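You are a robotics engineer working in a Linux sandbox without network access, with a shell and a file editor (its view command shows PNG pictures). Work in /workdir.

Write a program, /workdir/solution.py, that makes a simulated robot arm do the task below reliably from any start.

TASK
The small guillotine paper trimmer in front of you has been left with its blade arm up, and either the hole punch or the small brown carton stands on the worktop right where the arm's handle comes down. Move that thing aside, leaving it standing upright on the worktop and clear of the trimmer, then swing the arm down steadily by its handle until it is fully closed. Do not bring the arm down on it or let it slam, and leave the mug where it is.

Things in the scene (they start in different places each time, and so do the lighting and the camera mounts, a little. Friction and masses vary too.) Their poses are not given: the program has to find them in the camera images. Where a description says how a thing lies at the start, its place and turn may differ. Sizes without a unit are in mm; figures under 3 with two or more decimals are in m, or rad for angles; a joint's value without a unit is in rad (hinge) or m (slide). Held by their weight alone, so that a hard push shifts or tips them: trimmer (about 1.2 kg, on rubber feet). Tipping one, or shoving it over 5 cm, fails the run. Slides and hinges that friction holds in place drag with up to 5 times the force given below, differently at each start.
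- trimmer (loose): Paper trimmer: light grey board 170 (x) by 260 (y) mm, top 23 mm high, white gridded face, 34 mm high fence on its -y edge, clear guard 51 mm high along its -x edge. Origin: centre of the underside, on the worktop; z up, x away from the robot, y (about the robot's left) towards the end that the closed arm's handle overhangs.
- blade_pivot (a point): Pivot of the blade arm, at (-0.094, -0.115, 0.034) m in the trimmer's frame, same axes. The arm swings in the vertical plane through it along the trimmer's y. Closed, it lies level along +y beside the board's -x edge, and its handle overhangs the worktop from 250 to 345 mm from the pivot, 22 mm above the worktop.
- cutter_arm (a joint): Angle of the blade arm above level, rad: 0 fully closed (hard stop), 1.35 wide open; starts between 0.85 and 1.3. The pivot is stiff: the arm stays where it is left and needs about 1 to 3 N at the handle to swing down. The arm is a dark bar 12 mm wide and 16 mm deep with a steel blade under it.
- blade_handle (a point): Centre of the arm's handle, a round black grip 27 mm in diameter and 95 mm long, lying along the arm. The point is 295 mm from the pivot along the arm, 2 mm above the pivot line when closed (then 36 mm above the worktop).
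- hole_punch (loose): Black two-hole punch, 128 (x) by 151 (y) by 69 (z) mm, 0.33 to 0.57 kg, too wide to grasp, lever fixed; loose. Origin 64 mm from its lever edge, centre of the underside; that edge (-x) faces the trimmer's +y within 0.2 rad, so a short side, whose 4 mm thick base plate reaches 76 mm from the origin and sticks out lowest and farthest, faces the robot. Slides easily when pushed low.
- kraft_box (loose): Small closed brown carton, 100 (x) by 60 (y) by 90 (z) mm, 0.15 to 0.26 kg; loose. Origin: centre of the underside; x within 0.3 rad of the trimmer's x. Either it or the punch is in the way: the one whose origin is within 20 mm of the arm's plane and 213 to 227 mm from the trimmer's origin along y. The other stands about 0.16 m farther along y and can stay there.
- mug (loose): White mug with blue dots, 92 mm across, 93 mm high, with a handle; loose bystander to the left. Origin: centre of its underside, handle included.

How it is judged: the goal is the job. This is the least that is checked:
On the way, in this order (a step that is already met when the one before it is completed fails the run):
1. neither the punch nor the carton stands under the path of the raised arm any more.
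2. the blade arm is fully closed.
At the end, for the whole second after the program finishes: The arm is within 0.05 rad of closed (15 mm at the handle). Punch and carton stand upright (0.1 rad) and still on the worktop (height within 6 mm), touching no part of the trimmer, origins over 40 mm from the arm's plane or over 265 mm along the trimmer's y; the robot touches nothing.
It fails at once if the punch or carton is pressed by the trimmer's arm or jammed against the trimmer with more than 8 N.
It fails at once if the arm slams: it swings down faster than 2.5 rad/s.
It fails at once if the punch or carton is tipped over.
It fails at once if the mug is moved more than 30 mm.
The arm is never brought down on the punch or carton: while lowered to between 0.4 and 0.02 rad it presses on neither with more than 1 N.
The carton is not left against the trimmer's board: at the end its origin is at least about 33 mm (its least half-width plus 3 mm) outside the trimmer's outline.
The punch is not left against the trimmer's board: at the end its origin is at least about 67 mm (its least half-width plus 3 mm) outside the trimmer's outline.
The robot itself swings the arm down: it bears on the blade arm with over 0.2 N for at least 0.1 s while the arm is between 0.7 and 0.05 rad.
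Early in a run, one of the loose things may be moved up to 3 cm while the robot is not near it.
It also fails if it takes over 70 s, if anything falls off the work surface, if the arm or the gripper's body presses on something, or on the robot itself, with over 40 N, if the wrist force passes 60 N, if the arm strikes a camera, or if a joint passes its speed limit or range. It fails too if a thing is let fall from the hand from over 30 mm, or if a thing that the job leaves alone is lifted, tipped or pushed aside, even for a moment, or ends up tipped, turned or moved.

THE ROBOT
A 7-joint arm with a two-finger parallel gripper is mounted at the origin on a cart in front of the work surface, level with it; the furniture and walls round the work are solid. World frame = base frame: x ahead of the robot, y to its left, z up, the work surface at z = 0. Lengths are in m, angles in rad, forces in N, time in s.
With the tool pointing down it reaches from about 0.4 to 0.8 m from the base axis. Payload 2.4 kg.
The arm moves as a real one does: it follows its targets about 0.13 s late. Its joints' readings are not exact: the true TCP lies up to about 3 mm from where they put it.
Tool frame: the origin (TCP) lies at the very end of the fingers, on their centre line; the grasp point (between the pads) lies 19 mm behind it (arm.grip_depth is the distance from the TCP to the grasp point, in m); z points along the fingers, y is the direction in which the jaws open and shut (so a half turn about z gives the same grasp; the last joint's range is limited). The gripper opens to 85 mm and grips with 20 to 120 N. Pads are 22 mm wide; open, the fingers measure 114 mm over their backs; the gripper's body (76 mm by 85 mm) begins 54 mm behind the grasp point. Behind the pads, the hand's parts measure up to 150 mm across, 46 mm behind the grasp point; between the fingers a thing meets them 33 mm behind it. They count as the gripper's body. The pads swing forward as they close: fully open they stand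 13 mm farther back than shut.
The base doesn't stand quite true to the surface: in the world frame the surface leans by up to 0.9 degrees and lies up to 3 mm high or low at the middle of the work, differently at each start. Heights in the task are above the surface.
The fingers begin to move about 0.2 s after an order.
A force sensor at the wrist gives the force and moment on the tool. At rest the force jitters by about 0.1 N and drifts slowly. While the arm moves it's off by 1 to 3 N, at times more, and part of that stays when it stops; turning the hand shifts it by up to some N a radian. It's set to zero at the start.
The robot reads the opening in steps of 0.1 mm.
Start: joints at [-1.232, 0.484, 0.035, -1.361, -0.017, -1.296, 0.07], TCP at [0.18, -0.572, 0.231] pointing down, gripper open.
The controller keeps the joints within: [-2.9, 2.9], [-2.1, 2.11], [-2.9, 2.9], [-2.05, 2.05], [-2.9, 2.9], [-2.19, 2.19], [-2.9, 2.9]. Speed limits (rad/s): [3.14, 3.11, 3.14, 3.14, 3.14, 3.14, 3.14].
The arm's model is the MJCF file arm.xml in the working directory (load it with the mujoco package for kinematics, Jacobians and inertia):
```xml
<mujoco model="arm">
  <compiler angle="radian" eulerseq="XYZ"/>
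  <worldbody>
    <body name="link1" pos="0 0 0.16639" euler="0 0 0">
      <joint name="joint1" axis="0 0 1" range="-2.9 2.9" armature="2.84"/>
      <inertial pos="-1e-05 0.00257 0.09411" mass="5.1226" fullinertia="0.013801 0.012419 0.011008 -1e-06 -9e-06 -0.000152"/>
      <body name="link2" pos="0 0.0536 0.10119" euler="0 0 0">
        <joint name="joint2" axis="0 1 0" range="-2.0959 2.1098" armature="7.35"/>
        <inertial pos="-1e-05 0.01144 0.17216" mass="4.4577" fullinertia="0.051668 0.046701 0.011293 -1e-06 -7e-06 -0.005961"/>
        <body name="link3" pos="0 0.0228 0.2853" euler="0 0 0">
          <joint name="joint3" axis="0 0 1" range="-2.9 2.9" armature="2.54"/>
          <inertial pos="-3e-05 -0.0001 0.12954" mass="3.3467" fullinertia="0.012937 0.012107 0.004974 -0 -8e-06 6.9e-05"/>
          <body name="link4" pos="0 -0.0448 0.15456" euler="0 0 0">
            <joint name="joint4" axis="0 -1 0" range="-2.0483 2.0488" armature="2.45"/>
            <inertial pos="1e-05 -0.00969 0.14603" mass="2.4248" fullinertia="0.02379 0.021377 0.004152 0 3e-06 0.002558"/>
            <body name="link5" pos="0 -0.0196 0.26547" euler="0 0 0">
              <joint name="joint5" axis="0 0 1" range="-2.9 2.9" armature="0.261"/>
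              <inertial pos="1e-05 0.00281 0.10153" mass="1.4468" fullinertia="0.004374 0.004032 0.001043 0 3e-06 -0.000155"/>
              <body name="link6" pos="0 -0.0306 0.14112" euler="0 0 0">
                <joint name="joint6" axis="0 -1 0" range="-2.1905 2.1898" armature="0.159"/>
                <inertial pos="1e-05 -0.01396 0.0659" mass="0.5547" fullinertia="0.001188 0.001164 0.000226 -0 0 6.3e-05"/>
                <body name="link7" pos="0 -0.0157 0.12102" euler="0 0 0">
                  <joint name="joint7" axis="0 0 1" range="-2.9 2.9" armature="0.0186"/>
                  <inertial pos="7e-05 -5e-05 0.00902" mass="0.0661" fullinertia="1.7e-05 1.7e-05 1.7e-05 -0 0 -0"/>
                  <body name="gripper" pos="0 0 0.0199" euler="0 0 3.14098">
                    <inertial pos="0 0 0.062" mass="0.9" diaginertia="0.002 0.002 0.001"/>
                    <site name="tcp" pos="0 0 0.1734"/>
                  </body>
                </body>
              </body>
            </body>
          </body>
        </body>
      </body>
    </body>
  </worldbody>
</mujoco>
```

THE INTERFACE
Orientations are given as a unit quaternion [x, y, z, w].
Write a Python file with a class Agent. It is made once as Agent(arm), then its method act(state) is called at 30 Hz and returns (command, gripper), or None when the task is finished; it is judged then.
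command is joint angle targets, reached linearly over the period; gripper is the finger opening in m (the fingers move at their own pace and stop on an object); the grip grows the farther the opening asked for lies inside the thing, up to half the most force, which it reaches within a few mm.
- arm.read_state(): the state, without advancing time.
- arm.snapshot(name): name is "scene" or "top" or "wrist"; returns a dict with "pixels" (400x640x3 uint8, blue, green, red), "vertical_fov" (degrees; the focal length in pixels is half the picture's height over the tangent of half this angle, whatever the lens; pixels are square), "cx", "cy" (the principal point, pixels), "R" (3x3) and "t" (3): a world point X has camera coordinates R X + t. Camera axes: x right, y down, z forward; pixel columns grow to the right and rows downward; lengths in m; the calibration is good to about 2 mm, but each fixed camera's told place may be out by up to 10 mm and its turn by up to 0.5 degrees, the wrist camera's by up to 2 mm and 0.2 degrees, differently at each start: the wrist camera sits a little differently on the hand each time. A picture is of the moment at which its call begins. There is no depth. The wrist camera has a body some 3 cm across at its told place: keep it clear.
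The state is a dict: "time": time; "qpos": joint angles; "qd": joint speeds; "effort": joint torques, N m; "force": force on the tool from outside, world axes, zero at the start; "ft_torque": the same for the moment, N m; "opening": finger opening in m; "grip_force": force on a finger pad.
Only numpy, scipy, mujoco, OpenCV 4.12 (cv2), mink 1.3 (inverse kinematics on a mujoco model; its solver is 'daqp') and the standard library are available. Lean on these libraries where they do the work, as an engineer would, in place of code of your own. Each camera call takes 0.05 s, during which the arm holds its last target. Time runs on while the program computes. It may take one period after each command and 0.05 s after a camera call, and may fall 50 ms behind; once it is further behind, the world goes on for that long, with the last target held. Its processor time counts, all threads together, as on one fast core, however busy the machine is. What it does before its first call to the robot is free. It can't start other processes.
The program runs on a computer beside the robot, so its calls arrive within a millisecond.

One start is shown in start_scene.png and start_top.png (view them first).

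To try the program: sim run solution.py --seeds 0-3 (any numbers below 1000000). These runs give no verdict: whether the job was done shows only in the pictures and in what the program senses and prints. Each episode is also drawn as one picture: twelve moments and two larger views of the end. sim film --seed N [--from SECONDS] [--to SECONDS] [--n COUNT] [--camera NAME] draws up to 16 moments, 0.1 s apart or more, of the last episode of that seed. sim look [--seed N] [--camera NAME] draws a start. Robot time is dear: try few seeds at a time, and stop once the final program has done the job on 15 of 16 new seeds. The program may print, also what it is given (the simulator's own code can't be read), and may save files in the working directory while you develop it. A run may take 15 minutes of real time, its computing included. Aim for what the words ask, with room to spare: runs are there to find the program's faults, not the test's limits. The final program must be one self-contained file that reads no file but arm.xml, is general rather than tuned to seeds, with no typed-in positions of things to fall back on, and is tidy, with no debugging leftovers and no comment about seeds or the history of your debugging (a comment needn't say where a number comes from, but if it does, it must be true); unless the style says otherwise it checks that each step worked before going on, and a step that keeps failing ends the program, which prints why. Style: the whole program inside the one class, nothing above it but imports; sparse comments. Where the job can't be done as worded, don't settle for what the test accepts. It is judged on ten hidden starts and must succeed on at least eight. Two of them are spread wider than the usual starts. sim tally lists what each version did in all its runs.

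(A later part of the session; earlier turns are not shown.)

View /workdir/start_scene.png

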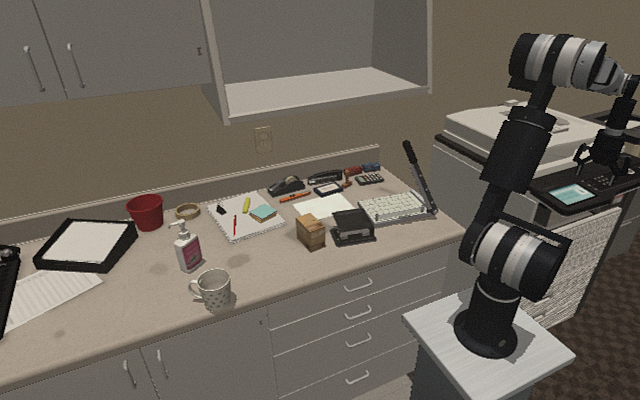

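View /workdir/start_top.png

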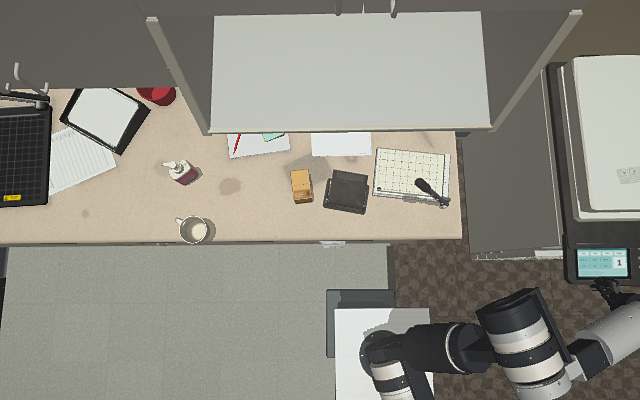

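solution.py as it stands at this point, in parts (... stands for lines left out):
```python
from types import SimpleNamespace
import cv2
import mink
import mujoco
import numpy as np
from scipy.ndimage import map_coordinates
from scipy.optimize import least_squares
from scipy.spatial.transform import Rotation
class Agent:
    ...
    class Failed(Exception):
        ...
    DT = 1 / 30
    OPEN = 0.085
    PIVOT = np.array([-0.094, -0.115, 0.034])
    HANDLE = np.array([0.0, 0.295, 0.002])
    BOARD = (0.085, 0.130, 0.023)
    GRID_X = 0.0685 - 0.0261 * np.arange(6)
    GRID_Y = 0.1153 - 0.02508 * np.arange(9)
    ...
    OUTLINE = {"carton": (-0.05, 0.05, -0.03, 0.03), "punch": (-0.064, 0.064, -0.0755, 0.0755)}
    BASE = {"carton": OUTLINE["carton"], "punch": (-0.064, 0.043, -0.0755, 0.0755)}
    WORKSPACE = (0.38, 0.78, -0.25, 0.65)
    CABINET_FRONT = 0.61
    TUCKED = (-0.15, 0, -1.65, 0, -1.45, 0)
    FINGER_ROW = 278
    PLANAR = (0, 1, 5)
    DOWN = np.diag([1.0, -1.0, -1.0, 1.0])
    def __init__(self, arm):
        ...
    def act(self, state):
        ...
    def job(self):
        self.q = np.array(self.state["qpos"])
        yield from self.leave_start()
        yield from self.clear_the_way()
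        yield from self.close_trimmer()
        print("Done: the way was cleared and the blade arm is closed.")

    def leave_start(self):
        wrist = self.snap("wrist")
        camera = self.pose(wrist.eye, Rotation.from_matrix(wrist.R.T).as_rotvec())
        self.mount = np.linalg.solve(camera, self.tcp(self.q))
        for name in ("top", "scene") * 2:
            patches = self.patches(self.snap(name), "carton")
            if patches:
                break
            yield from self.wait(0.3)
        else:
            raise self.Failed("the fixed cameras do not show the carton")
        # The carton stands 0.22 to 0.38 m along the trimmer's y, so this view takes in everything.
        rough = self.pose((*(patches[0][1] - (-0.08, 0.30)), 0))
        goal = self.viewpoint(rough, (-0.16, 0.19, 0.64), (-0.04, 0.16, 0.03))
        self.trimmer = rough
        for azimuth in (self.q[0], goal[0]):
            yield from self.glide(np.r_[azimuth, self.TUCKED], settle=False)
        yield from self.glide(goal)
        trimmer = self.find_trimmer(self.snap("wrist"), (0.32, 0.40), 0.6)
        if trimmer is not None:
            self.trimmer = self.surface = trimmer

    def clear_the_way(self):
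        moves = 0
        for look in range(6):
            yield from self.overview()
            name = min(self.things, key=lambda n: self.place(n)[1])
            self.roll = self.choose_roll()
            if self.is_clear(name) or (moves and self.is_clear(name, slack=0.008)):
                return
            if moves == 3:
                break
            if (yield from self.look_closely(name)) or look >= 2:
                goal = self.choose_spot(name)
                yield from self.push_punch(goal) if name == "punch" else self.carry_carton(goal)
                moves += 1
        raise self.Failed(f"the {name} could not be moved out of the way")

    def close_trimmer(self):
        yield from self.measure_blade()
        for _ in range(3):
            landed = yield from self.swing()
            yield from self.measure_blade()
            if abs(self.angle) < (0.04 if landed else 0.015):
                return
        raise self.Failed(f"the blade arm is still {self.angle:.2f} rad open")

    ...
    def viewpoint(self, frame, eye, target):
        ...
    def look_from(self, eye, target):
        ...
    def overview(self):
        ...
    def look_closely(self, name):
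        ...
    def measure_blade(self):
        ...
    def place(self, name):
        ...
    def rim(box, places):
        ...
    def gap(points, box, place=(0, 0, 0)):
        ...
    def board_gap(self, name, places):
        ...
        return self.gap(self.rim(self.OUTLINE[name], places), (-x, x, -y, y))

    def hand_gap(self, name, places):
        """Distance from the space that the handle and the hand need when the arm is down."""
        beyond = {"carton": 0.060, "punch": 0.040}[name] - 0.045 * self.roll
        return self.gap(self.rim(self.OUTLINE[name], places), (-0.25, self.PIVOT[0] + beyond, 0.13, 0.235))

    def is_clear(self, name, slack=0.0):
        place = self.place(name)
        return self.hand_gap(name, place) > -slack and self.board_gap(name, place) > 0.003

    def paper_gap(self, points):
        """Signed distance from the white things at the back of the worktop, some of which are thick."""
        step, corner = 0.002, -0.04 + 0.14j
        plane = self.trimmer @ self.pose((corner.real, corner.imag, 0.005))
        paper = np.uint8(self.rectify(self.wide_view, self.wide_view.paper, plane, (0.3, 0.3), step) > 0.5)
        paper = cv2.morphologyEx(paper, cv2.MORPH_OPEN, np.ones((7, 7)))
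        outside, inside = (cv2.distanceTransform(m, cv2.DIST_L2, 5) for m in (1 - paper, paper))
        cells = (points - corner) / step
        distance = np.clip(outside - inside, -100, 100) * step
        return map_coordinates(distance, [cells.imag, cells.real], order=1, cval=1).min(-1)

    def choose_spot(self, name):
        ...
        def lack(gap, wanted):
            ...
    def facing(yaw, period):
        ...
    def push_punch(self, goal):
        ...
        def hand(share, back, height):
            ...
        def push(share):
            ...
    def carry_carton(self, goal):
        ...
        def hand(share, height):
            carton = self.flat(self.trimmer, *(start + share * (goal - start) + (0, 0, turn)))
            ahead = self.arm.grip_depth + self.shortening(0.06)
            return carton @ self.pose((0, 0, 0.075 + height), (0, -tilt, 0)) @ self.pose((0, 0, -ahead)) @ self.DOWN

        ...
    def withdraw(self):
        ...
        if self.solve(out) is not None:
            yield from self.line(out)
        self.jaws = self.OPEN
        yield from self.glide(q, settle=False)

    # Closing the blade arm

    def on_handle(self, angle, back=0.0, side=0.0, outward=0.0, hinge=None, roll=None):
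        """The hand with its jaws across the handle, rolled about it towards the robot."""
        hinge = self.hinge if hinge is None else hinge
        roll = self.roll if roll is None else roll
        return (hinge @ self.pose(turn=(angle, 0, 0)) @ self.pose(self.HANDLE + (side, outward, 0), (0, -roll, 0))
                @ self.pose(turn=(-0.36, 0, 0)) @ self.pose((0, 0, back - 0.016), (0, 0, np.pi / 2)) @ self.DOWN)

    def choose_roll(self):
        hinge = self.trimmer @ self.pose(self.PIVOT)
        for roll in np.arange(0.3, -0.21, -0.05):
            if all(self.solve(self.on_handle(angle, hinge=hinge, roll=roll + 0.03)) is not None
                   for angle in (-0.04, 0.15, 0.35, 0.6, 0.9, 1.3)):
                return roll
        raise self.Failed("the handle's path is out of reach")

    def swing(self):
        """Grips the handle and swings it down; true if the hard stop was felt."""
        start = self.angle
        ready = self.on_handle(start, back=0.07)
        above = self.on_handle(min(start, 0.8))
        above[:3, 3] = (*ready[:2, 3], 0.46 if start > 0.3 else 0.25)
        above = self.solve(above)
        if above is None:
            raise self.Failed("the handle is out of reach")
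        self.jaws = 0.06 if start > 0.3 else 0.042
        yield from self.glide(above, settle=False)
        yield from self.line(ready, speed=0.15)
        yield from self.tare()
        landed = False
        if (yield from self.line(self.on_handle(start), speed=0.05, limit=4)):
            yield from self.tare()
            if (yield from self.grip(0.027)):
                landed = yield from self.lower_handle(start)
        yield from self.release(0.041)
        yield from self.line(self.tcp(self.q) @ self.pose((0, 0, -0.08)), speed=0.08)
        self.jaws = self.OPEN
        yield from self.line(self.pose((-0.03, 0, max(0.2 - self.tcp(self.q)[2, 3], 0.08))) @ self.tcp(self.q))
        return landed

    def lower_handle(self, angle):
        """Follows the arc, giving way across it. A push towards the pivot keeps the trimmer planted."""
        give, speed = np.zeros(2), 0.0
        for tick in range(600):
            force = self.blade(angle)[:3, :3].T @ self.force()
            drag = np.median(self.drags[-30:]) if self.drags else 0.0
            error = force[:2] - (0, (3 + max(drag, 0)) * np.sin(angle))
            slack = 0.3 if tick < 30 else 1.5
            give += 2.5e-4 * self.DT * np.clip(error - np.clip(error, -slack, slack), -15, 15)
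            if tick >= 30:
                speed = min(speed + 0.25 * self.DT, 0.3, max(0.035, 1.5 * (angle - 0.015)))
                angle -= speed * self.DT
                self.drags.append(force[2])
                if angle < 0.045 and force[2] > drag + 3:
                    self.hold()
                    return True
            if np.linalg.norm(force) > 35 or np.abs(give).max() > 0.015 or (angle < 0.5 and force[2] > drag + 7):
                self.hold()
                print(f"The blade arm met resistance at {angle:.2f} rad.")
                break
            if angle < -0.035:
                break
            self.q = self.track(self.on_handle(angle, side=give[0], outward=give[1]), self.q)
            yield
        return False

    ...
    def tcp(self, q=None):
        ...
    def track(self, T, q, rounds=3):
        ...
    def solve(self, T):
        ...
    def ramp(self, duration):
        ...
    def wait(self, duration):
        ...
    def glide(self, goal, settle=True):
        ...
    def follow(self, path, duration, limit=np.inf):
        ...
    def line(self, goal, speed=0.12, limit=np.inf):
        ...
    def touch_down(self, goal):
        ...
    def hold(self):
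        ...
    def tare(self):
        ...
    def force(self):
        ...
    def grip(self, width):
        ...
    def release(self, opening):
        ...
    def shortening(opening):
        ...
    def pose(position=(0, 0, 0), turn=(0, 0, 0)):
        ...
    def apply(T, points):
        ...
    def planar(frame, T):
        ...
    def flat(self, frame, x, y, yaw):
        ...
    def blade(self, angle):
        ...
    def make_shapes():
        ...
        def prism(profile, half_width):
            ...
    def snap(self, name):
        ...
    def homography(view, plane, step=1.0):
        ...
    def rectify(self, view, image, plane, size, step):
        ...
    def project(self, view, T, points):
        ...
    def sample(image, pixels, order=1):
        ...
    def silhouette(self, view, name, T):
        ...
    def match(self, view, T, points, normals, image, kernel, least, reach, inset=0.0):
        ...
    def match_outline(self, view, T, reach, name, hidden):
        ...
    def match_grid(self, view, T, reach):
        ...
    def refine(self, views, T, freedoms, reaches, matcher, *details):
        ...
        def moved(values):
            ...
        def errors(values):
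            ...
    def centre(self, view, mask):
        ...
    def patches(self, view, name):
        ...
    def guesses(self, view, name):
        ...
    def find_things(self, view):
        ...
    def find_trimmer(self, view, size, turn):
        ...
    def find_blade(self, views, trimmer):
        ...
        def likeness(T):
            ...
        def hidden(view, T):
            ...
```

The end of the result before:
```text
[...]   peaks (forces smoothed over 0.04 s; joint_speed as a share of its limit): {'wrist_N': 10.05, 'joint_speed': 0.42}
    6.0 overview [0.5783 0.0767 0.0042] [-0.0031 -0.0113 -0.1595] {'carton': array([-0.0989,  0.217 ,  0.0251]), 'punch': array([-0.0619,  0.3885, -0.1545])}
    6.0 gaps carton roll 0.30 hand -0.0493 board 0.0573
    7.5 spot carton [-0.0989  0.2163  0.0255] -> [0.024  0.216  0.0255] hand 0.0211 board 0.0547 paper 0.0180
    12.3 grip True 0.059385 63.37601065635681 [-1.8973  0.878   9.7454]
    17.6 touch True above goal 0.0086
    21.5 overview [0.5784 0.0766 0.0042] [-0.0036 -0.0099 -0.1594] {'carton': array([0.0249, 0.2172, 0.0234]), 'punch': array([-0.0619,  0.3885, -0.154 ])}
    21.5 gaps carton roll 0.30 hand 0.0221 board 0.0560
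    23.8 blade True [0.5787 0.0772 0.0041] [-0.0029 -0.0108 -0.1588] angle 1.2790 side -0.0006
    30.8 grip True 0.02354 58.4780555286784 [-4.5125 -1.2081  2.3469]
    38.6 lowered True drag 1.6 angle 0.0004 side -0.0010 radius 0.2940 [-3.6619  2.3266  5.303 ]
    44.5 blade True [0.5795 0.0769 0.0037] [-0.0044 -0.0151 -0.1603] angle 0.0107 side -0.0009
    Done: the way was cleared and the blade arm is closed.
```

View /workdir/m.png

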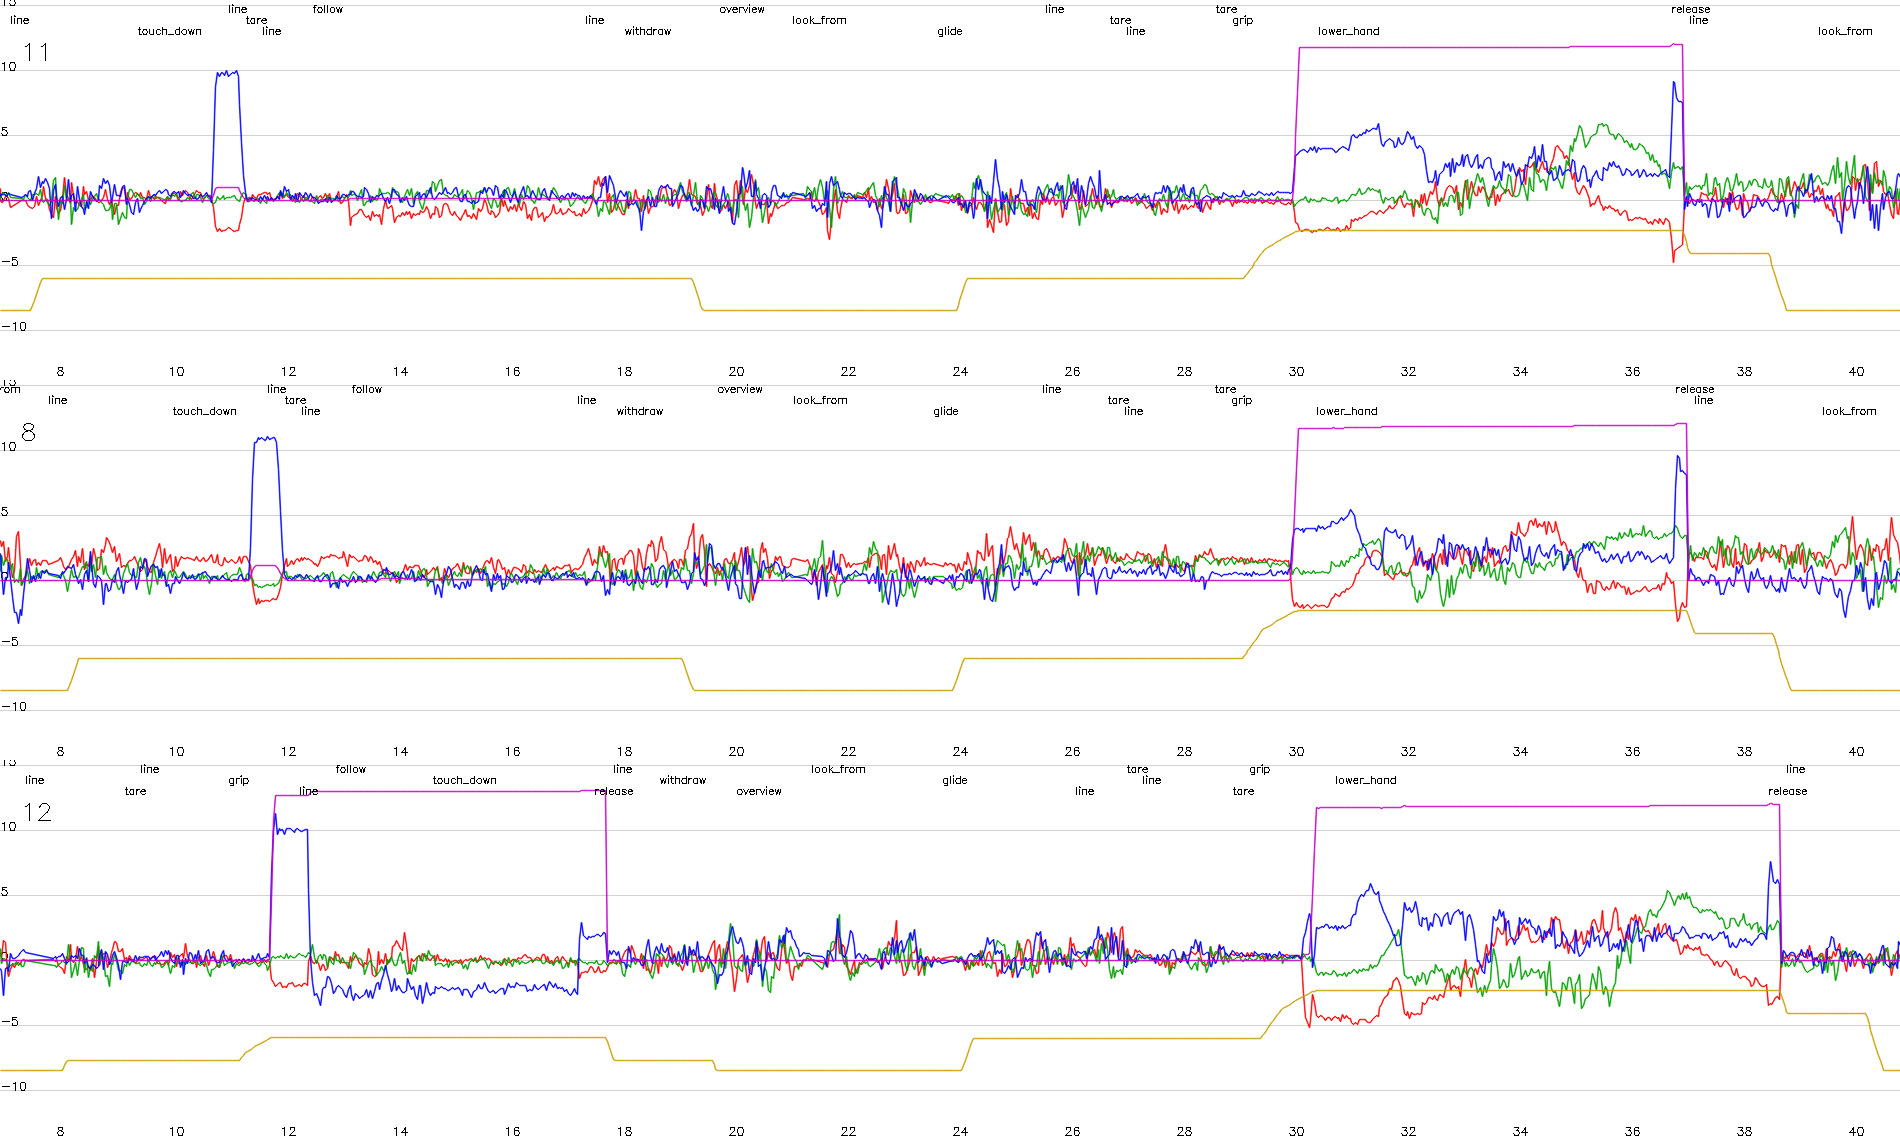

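```bash
cd /workdir; python - <<'E'
s=open('/workdir/solution.py').read()
def R(a,b,n=1):
    global s
    assert s.count(a)==n,a
    s=s.replace(a,b)
R("speed=0.05, limit=4","speed=0.05, limit=5")
R("(0.04 if landed else 0.015)","(0.03 if landed else 0.015)")
R("""        print("Done: the way was cleared and the blade arm is closed.")
""","""        print(f"Done: the blade arm is closed (seen at {self.angle:.3f} rad).")
""")
R("""            if self.is_clear(name) or (moves and self.is_clear(name, slack=0.008)):
                return
""","""            if self.is_clear(name, slack=0.008 if moves else 0.0):
                x, y, _ = self.place(name) - (self.PIVOT[0], 0, 0)
                print(f"The {name} stands clear: {x:.3f} m from the arm's plane, {y:.3f} m along the trimmer.")
                return
""")
R("def is_clear(self, name, slack=0.0):","def is_clear(self, name, slack):")
R("""            if (yield from self.look_closely(name)) or look >= 2:
                goal = self.choose_spot(name)
                yield from self.push_punch(goal) if name == "punch" else self.carry_carton(goal)
                moves += 1
""","""            if (yield from self.look_closely(name)) or look >= 2:
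                move = self.push_punch if name == "punch" else self.carry_carton
                yield from move(self.choose_spot(name))
                moves += 1
            else:
                print("Something has shifted; looking again.")
""")
R("""    def on_handle(self, angle, back=0.0, side=0.0, outward=0.0, hinge=None, roll=None):
        \"\"\"The hand with its jaws across the handle, rolled about it towards the robot.\"\"\"
        hinge = self.hinge if hinge is None else hinge
        roll = self.roll if roll is None else roll
        return (hinge @ self.pose(turn=(angle, 0, 0)) @ self.pose(self.HANDLE + (side, outward, 0), (0, -roll, 0))
                @ self.pose(turn=(-0.36, 0, 0)) @ self.pose((0, 0, back - 0.016), (0, 0, np.pi / 2)) @ self.DOWN)

    def choose_roll(self):
        hinge = self.trimmer @ self.pose(self.PIVOT)
        for roll in np.arange(0.3, -0.21, -0.05):
            if all(self.solve(self.on_handle(angle, hinge=hinge, roll=roll + 0.03)) is not None
                   for angle in (-0.04, 0.15, 0.35, 0.6, 0.9, 1.3)):
""","""    def grasp(self, roll):
        \"\"\"The hand in the blade arm's frame: jaws across the handle, rolled about it towards the robot.\"\"\"
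        return (self.pose(self.HANDLE, (0, -roll, 0)) @ self.pose(turn=(-0.36, 0, 0))
                @ self.pose((0, 0, -0.016), (0, 0, np.pi / 2)) @ self.DOWN)

    def on_handle(self, angle, give=(0, 0)):
        return self.blade(angle) @ self.pose((*give, 0)) @ self.grasp(self.roll)

    def choose_roll(self):
        \"\"\"The largest roll within reach; it keeps the hand from the cabinet and from the moved thing.\"\"\"
        for roll in np.arange(0.3, -0.21, -0.05):
            if all(self.solve(self.trimmer @ self.pose(self.PIVOT, (angle, 0, 0)) @ self.grasp(roll + 0.03))
                   is not None for angle in (-0.04, 0.15, 0.35, 0.6, 0.9, 1.3)):
""")
R("self.on_handle(start, back=0.07)","self.on_handle(start) @ self.pose((0, 0, -0.07))")
R("self.on_handle(angle, side=give[0], outward=give[1])","self.on_handle(angle, give)")
R("""            ahead = self.arm.grip_depth + self.shortening(0.06)
            return carton @ self.pose((0, 0, 0.075 + height), (0, -tilt, 0)) @ self.pose((0, 0, -ahead)) @ self.DOWN
""","""            pads = carton @ self.pose((0, 0, 0.075 + height), (0, -tilt, 0))
            return pads @ self.pose((0, 0, -self.arm.grip_depth - self.shortening(0.06))) @ self.DOWN
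""")
R("# The carton stands 0.22 to 0.38 m along the trimmer's y, so this view takes in everything.","# The carton stands about 0.22 or 0.38 m along the trimmer's y; the first view covers both cases.")
R("Signed distance from the white things at the back of the worktop, some of which are thick.","Signed distance from the papers at the back of the worktop.")
open('/workdir/solution.py','w').write(s)
E
awk 'length>120' solution.py; python dry.py 12 | cut -c1-150; sed -n 1,425p solution.py
```

```text
        image, levels, size = (view.carton, [0.5], 0.008) if name == "carton" else (view.dark, [0.3, 0.45, 0.6, 0.75], 0.018)
0.571 -0.10 -0.30 th0.85 carton roll 0.30 t41 sp1.3 [0.7 1.5 1.6] cab 0.03 carry_carton/carry_carton/follow blade 0.056 overview/look_from/glide The c
0.515 -0.14 -0.30 th1.30 punch roll 0.15 t44 sp1.3 [0.9 1.7 2.2] cab 0.064 push_punch/push_punch/withdraw/line/follow blade 0.064 glide The punch stan
0.623 0.07 -0.07 th0.85 carton roll 0.30 t42 sp1.3 [0.7 1.5 1.5] cab 0.03 carry_carton/carry_carton/follow blade 0.045 carry_carton/carry_carton/line/
0.625 -0.13 0.12 th1.30 carton roll 0.10 t41 sp1.3 [0.8 2.1 2.2] cab -0.007 swing/grip/wait blade 0.113 swing/glide The carton stands clear: 0.126 m f
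0.571 -0.10 -0.30 th1.20 carton roll 0.30 t43 sp1.3 [0.9 1.5 2. ] cab 0.024 carry_carton/carry_carton/follow blade 0.098 glide The carton stands clear
0.515 0.15 -0.30 th0.85 carton roll 0.00 t43 sp1.4 [0.6 1.7 1.7] cab 0.035 swing/line/follow blade 0.058 carry_carton/carry_carton/follow The carton s
0.621 -0.14 0.08 th1.30 carton roll 0.15 t42 sp1.3 [0.8 2.  2.2] cab 0.017 carry_carton/carry_carton/follow blade 0.112 swing/glide The carton stands 
0.542 0.08 -0.30 th0.88 punch roll 0.15 t44 sp1.4 [0.6 1.6 1.7] cab 0.057 swing/line/follow blade 0.066 push_punch/push_punch/follow The punch stands 
0.625 -0.14 0.12 th0.85 carton roll 0.10 t39 sp1.2 [0.7 1.9 2.1] cab 0.024 swing/grip/wait blade 0.031 overview/look_from/glide The carton stands clea
0.625 -0.04 0.12 th0.85 punch roll 0.20 t43 sp1.3 [0.7 1.7 2. ] cab 0.039 swing/glide blade 0.032 overview/look_from/glide The punch stands clear: 0.1
0.607 -0.03 0.12 th1.30 punch roll 0.20 t44 sp1.4 [0.8 1.9 2.2] cab 0.038 swing/grip/wait blade 0.111 swing/glide The punch stands clear: 0.114 m from
from types import SimpleNamespace

import cv2
import mink
import mujoco
import numpy as np
from scipy.ndimage import map_coordinates
from scipy.optimize import least_squares
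from scipy.spatial.transform import Rotation


class Agent:
    """Moves the punch or carton from under the trimmer's handle, then closes the blade arm.

    Poses are 4x4 matrices in the world frame. The steps are generators that yield once a period.
    """

    class Failed(Exception):
        pass

    DT = 1 / 30
    OPEN = 0.085
    PIVOT = np.array([-0.094, -0.115, 0.034])
    HANDLE = np.array([0.0, 0.295, 0.002])
    BOARD = (0.085, 0.130, 0.023)
    GRID_X = 0.0685 - 0.0261 * np.arange(6)
    GRID_Y = 0.1153 - 0.02508 * np.arange(9)
    # Footprints as (x0, x1, y0, y1). The punch's lever points along its +x in this program.
    OUTLINE = {"carton": (-0.05, 0.05, -0.03, 0.03), "punch": (-0.064, 0.064, -0.0755, 0.0755)}
    BASE = {"carton": OUTLINE["carton"], "punch": (-0.064, 0.043, -0.0755, 0.0755)}
    WORKSPACE = (0.38, 0.78, -0.25, 0.65)
    CABINET_FRONT = 0.61
    TUCKED = (-0.15, 0, -1.65, 0, -1.45, 0)
    FINGER_ROW = 278
    PLANAR = (0, 1, 5)
    DOWN = np.diag([1.0, -1.0, -1.0, 1.0])

    def __init__(self, arm):
        cv2.setNumThreads(1)
        self.arm = arm
        model = mujoco.MjModel.from_xml_path("arm.xml")
        self.config = mink.Configuration(model)
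        self.tcp_task = mink.FrameTask("tcp", "site", 1.0, 0.3, lm_damping=1e-3)
        self.elbow_task = mink.PostureTask(model, [0, 0, 1, 0, 0, 0, 0])
        self.elbow_task.set_target(np.zeros(7))
        self.limits = [mink.ConfigurationLimit(model, min_distance_from_limits=0.02)]
        self.shapes = self.make_shapes()
        self.surface = np.eye(4)
        self.trimmer = None
        self.things = {}
        self.drags = []
        self.jaws = self.OPEN
        self.steps = self.job()

    def act(self, state):
        self.state = state
        try:
            next(self.steps)
        except StopIteration:
            return None
        except self.Failed as why:
            print("Stopped:", why)
            return None
        return self.q.copy(), self.jaws

    # The job

    def job(self):
        self.q = np.array(self.state["qpos"])
        yield from self.leave_start()
        yield from self.clear_the_way()
        yield from self.close_trimmer()
        print(f"Done: the blade arm is closed (seen at {self.angle:.3f} rad).")

    def leave_start(self):
        wrist = self.snap("wrist")
        camera = self.pose(wrist.eye, Rotation.from_matrix(wrist.R.T).as_rotvec())
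        self.mount = np.linalg.solve(camera, self.tcp(self.q))
        for name in ("top", "scene") * 2:
            patches = self.patches(self.snap(name), "carton")
            if patches:
                break
            yield from self.wait(0.3)
        else:
            raise self.Failed("the fixed cameras do not show the carton")
        # The carton stands about 0.22 or 0.38 m along the trimmer's y; the first view covers both cases.
        rough = self.pose((*(patches[0][1] - (-0.08, 0.30)), 0))
        goal = self.viewpoint(rough, (-0.16, 0.19, 0.64), (-0.04, 0.16, 0.03))
        self.trimmer = rough
        for azimuth in (self.q[0], goal[0]):
            yield from self.glide(np.r_[azimuth, self.TUCKED], settle=False)
        yield from self.glide(goal)
        trimmer = self.find_trimmer(self.snap("wrist"), (0.32, 0.40), 0.6)
        if trimmer is not None:
            self.trimmer = self.surface = trimmer

    def clear_the_way(self):
        moves = 0
        for look in range(6):
            yield from self.overview()
            name = min(self.things, key=lambda n: self.place(n)[1])
            self.roll = self.choose_roll()
            if self.is_clear(name, slack=0.008 if moves else 0.0):
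                x, y, _ = self.place(name) - (self.PIVOT[0], 0, 0)
                print(f"The {name} stands clear: {x:.3f} m from the arm's plane, {y:.3f} m along the trimmer.")
                return
            if moves == 3:
                break
            if (yield from self.look_closely(name)) or look >= 2:
                move = self.push_punch if name == "punch" else self.carry_carton
                yield from move(self.choose_spot(name))
                moves += 1
            else:
                print("Something has shifted; looking again.")
        raise self.Failed(f"the {name} could not be moved out of the way")

    def close_trimmer(self):
        yield from self.measure_blade()
        for _ in range(3):
            landed = yield from self.swing()
            yield from self.measure_blade()
            if abs(self.angle) < (0.03 if landed else 0.015):
                return
        raise self.Failed(f"the blade arm is still {self.angle:.2f} rad open")

    # Looking

    def viewpoint(self, frame, eye, target):
        """Joint angles that put the target in the clear part of the wrist picture, above the fingers."""
        for extra in np.arange(0, 0.121, 0.015):
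            start = self.apply(frame, eye)
            start[0] = min(start[0], self.CABINET_FRONT - 0.13) + extra
            z = self.apply(frame, target) - start
            z /= np.linalg.norm(z)
            x = np.cross(z, frame[:3, 0])
            x /= np.linalg.norm(x)
            camera = self.pose(start)
            camera[:3, :3] = np.c_[x, np.cross(z, x), z]
            q = self.solve(camera @ self.pose(turn=(-0.12, 0, 0)) @ self.mount)
            if q is not None:
                return q
        raise self.Failed("the camera cannot be brought over the work")

    def look_from(self, eye, target):
        yield from self.glide(self.viewpoint(self.trimmer, eye, target))

    def overview(self):
        seen = set()
        for eye in ((-0.14, 0.24, 0.58), (-0.12, 0.33, 0.54), (-0.17, 0.16, 0.62), (-0.09, 0.24, 0.54)):
            yield from self.look_from(eye, (-0.04, 0.19, 0.03))
            view = self.snap("wrist")
            trimmer = self.find_trimmer(view, (0.16, 0.2), 0.4)
            if trimmer is None:
                continue
            self.trimmer = self.surface = trimmer
            self.wide_view = view
            found = self.find_things(view)
            self.things.update(found)
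            seen.update(found)
            if len(seen) == 2:
                return
        raise self.Failed("the trimmer, the punch and the carton were not all seen")

    def look_closely(self, name):
        """Sharpens the thing's pose from near by; false if something has shifted since the overview."""
        x, y, _ = self.place(name)
        yield from self.look_from((min(x - 0.05, -0.15), max(y, 0.22), 0.37), (x, y, 0.04))
        view = self.snap("wrist")
        found = self.find_things(view)
        pairs = [(self.things[n], found[n]) for n in found]
        pairs.append((self.trimmer, self.find_trimmer(view, (0.028, 0.028), 0.1)))
        self.things[name] = found.get(name, self.things[name])
        return all(new is None or np.hypot(*self.planar(old, new)[:2]) < 0.006 for old, new in pairs)

    def measure_blade(self):
        """Fits the board to several views at once, then the handle."""
        views = []
        for eye in ((-0.15, 0.14, 0.62), (-0.15, -0.04, 0.62), (-0.11, 0.04, 0.64), (-0.19, -0.09, 0.62)):
            yield from self.look_from(eye, (-0.05, 0.04, 0.08))
            view = self.snap("wrist")
            trimmer = self.find_trimmer(view, (0.1, 0.1), 0.2)
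            if trimmer is not None:
                views.append(view)
                if len(views) > 1 and self.find_blade(views, trimmer):
                    return
        raise self.Failed("the blade arm could not be located")

    # Clearing the way

    def place(self, name):
        return self.planar(self.trimmer, self.things[name])

    @staticmethod
    def rim(box, places):
        """Points round a footprint, for each (x, y, yaw)."""
        x0, x1, y0, y1 = box
        corners = np.array([x0 + 1j * y0, x1 + 1j * y0, x1 + 1j * y1, x0 + 1j * y1])
        points = np.linspace(corners, np.roll(corners, -1), 8, endpoint=False).ravel()
        x, y, yaw = np.moveaxis(places, -1, 0)[..., None]
        return x + 1j * y + points * np.exp(1j * yaw)

    @staticmethod
    def gap(points, box, place=(0, 0, 0)):
        """Least signed distance from the points to a footprint."""
        p = (points - complex(*place[:2])) * np.exp(-1j * place[2])
        dx, dy = np.maximum(box[0] - p.real, p.real - box[1]), np.maximum(box[2] - p.imag, p.imag - box[3])
        return np.where((dx > 0) & (dy > 0), np.hypot(dx, dy), np.maximum(dx, dy)).min(-1)

    def board_gap(self, name, places):
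        x, y, _ = self.BOARD
        return self.gap(self.rim(self.OUTLINE[name], places), (-x, x, -y, y))

    def hand_gap(self, name, places):
        """Distance from the space that the handle and the hand need when the arm is down."""
        beyond = {"carton": 0.060, "punch": 0.040}[name] - 0.045 * self.roll
        return self.gap(self.rim(self.OUTLINE[name], places), (-0.25, self.PIVOT[0] + beyond, 0.13, 0.235))

    def is_clear(self, name, slack):
        place = self.place(name)
        return self.hand_gap(name, place) > -slack and self.board_gap(name, place) > 0.003

    def paper_gap(self, points):
        """Signed distance from the papers at the back of the worktop."""
        step, corner = 0.002, -0.04 + 0.14j
        plane = self.trimmer @ self.pose((corner.real, corner.imag, 0.005))
        paper = np.uint8(self.rectify(self.wide_view, self.wide_view.paper, plane, (0.3, 0.3), step) > 0.5)
        paper = cv2.morphologyEx(paper, cv2.MORPH_OPEN, np.ones((7, 7)))
        outside, inside = (cv2.distanceTransform(m, cv2.DIST_L2, 5) for m in (1 - paper, paper))
        cells = (points - corner) / step
        distance = np.clip(outside - inside, -100, 100) * step
        return map_coordinates(distance, [cells.imag, cells.real], order=1, cval=1).min(-1)

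    def choose_spot(self, name):
        """The (x, y, yaw) behind the arm's plane with the most room, there and on the way."""
        def lack(gap, wanted):
            return np.maximum(wanted - gap, 0)

        other = "punch" if name == "carton" else "carton"
        start = self.place(name)
        spots = np.stack(np.meshgrid(np.arange(0, 0.08, 0.004), np.arange(0.18, 0.29, 0.004),
                                     start[2] + np.linspace(-0.3, 0.3, 11)), -1).reshape(-1, 3)
        move = spots - start
        swept = self.OUTLINE[name] if name == "punch" else (-0.05, 0.05, -0.052, 0.052)
        cost = lack(self.hand_gap(name, spots), 0.02) ** 2
        cost += 0.024 * lack(self.paper_gap(self.rim(self.BASE[name], spots)), 0.01)
        cost += 1e-3 * (np.hypot(move[:, 0], move[:, 1]) + 0.4 * move[:, 2] ** 2)
        for share, weight in ((0.2, 1), (0.5, 1), (1, 3)):
            places = start + share * move
            cost += weight * lack(self.board_gap(name, places), 0.024) ** 2
            cost += weight * lack(self.gap(self.rim(swept, places), self.OUTLINE[other], self.place(other)),
                                  0.024) ** 2
        if name == "punch":
            # A pushed thing follows the fingers only while it moves nearly straight ahead.
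            heading = start[2] + self.facing(start[2], np.pi / 2)
            course = np.arctan2(move[:, 1], move[:, 0]) - heading
            cost += 0.2 * lack(-np.maximum(abs(course), abs(course - move[:, 2])), -0.25) ** 2
        return spots[np.argmin(cost)]

    @staticmethod
    def facing(yaw, period):
        """The multiple of the period that turns the yaw nearest to zero."""
        return -period * np.round(yaw / period)

    def push_punch(self, goal):
        start = self.place("punch")
        turn = self.facing(start[2], np.pi / 2)
        depth = np.max(-self.rim(self.OUTLINE["punch"], np.array([0, 0, -turn])).real)
        self.jaws = 0.06

        def hand(share, back, height):
            punch = self.flat(self.trimmer, *(start + share * (goal - start) + (0, 0, turn)))
            edge = punch @ self.pose((-depth - back, 0, height), (0, -tilt, 0))
            return edge @ self.pose((-0.011, 0, -self.shortening(self.jaws))) @ self.DOWN

        for tilt in np.arange(0.15, -0.26, -0.025):
            if self.solve(hand(0, 0.018, 0)) is not None:
                break
        else:
            raise self.Failed("the near side of the punch is out of reach")
        standing = 0.022 * max(np.sin(tilt), 0)
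        yield from self.line(hand(0, 0.014, 0.09))
        yield from self.line(hand(0, 0.014, standing + 0.009))
        floor = standing
        if (yield from self.touch_down(hand(0, 0.014, standing - 0.006))):
            floor += (self.tcp()[:3, 3] - hand(0, 0.014, standing)[:3, 3]) @ self.trimmer[:3, 2]
        height = floor + 0.002
        yield from self.line(hand(0, 0.014, height))
        yield from self.tare()
        yield from self.line(hand(0, 0, height), speed=0.02, limit=8)

        def push(share):
            nonlocal height
            height = min(height + 2e-4 * self.DT * max(self.force()[2] - 0.7, 0), floor + 0.004)
            return hand(share, 0, height)

        if not (yield from self.follow(push, np.hypot(*(goal - start)[:2]) / 0.025, limit=8)):
            print("The punch met resistance; the push was ended.")
        forward = self.flat(self.trimmer, 0, 0, goal[2] + turn)[:3, 0]
        yield from self.line(self.pose(-0.06 * forward + (0, 0, 0.015)) @ self.tcp(self.q))
        yield from self.withdraw()

    def carry_carton(self, goal):
        start = self.place("carton")
        turn = self.facing(start[2], np.pi)
        self.jaws = opening = 0.077

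        def hand(share, height):
            carton = self.flat(self.trimmer, *(start + share * (goal - start) + (0, 0, turn)))
            pads = carton @ self.pose((0, 0, 0.075 + height), (0, -tilt, 0))
            return pads @ self.pose((0, 0, -self.arm.grip_depth - self.shortening(0.06))) @ self.DOWN

        # Leaning the hand back keeps the wrist from the wall cabinet.
        for tilt in np.arange(0.35, -0.21, -0.05):
            if self.solve(hand(0, -0.005)) is not None:
                break
        else:
            raise self.Failed("the carton is out of reach")
        yield from self.line(hand(0, 0.055))
        yield from self.tare()
        held = (yield from self.line(hand(0, 0), speed=0.04, limit=5)) and (yield from self.grip(0.06))
        if not held:
            print("The carton was not gripped.")
            yield from self.release(opening)
            yield from self.line(hand(0, 0.055))
            yield from self.withdraw()
            return
        yield from self.line(hand(0, 0.018), speed=0.04)
        yield from self.follow(lambda u: hand(u, 0.018), np.hypot(*(goal - start)[:2]) / 0.07)
        yield from self.touch_down(hand(1, -0.008))
        height = (self.tcp()[:3, 3] - hand(1, 0)[:3, 3]) @ self.trimmer[:3, 2]
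        if height > 0.005:
            print("The carton met something above the worktop; setting it down nearer.")
            yield from self.line(hand(1, 0.018), speed=0.04)
            goal = goal - (0.02, 0, 0)
            yield from self.line(hand(1, 0.018), speed=0.04)
            yield from self.touch_down(hand(1, -0.008))
        yield from self.release(opening)
        along = self.flat(self.trimmer, 0, 0, goal[2] + turn)[:3, 0]
        yield from self.line(self.pose(-0.07 * along + (0, 0, 0.035)) @ self.tcp(self.q))
        yield from self.withdraw()

    def withdraw(self):
        """Comes out from under the wall cabinet before rising."""
        x, y, _ = self.planar(self.trimmer, self.tcp(self.q))
        q = self.viewpoint(self.trimmer, (-0.16, max(y, 0.23), 0.36), (-0.06, y, 0.04))
        shift = self.trimmer[:3, 0] * min(-0.1 - x, 0)
        out = self.pose(shift + (0, 0, max(0.11 - self.tcp(self.q)[2, 3], 0))) @ self.tcp(self.q)
        if self.solve(out) is not None:
            yield from self.line(out)
        self.jaws = self.OPEN
        yield from self.glide(q, settle=False)

    # Closing the blade arm

    def grasp(self, roll):
        """The hand in the blade arm's frame: jaws across the handle, rolled about it towards the robot."""
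        return (self.pose(self.HANDLE, (0, -roll, 0)) @ self.pose(turn=(-0.36, 0, 0))
                @ self.pose((0, 0, -0.016), (0, 0, np.pi / 2)) @ self.DOWN)

    def on_handle(self, angle, give=(0, 0)):
        return self.blade(angle) @ self.pose((*give, 0)) @ self.grasp(self.roll)

    def choose_roll(self):
        """The largest roll within reach; it keeps the hand from the cabinet and from the moved thing."""
        for roll in np.arange(0.3, -0.21, -0.05):
            if all(self.solve(self.trimmer @ self.pose(self.PIVOT, (angle, 0, 0)) @ self.grasp(roll + 0.03))
                   is not None for angle in (-0.04, 0.15, 0.35, 0.6, 0.9, 1.3)):
                return roll
        raise self.Failed("the handle's path is out of reach")

    def swing(self):
        """Grips the handle and swings it down; true if the hard stop was felt."""
        start = self.angle
        ready = self.on_handle(start) @ self.pose((0, 0, -0.07))
        above = self.on_handle(min(start, 0.8))
        above[:3, 3] = (*ready[:2, 3], 0.46 if start > 0.3 else 0.25)
        above = self.solve(above)
        if above is None:
            raise self.Failed("the handle is out of reach")
        self.jaws = 0.06 if start > 0.3 else 0.042
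        yield from self.glide(above, settle=False)
        yield from self.line(ready, speed=0.15)
        yield from self.tare()
        landed = False
        if (yield from self.line(self.on_handle(start), speed=0.05, limit=5)):
            yield from self.tare()
            if (yield from self.grip(0.027)):
                landed = yield from self.lower_handle(start)
        yield from self.release(0.041)
        yield from self.line(self.tcp(self.q) @ self.pose((0, 0, -0.08)), speed=0.08)
        self.jaws = self.OPEN
        yield from self.line(self.pose((-0.03, 0, max(0.2 - self.tcp(self.q)[2, 3], 0.08))) @ self.tcp(self.q))
        return landed

    def lower_handle(self, angle):
        """Follows the arc, giving way across it. A push towards the pivot keeps the trimmer planted."""
        give, speed = np.zeros(2), 0.0
        for tick in range(600):
            force = self.blade(angle)[:3, :3].T @ self.force()
            drag = np.median(self.drags[-30:]) if self.drags else 0.0
            error = force[:2] - (0, (3 + max(drag, 0)) * np.sin(angle))
            slack = 0.3 if tick < 30 else 1.5
            give += 2.5e-4 * self.DT * np.clip(error - np.clip(error, -slack, slack), -15, 15)
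            if tick >= 30:
                speed = min(speed + 0.25 * self.DT, 0.3, max(0.035, 1.5 * (angle - 0.015)))
                angle -= speed * self.DT
                self.drags.append(force[2])
                if angle < 0.045 and force[2] > drag + 3:
                    self.hold()
                    return True
            if np.linalg.norm(force) > 35 or np.abs(give).max() > 0.015 or (angle < 0.5 and force[2] > drag + 7):
                self.hold()
                print(f"The blade arm met resistance at {angle:.2f} rad.")
                break
            if angle < -0.035:
                break
            self.q = self.track(self.on_handle(angle, give), self.q)
            yield
        return False

    # Motion

    def tcp(self, q=None):
        self.config.update(np.array(self.state["qpos"] if q is None else q))
        return self.config.get_transform_frame_to_world("tcp", "site").as_matrix()
```

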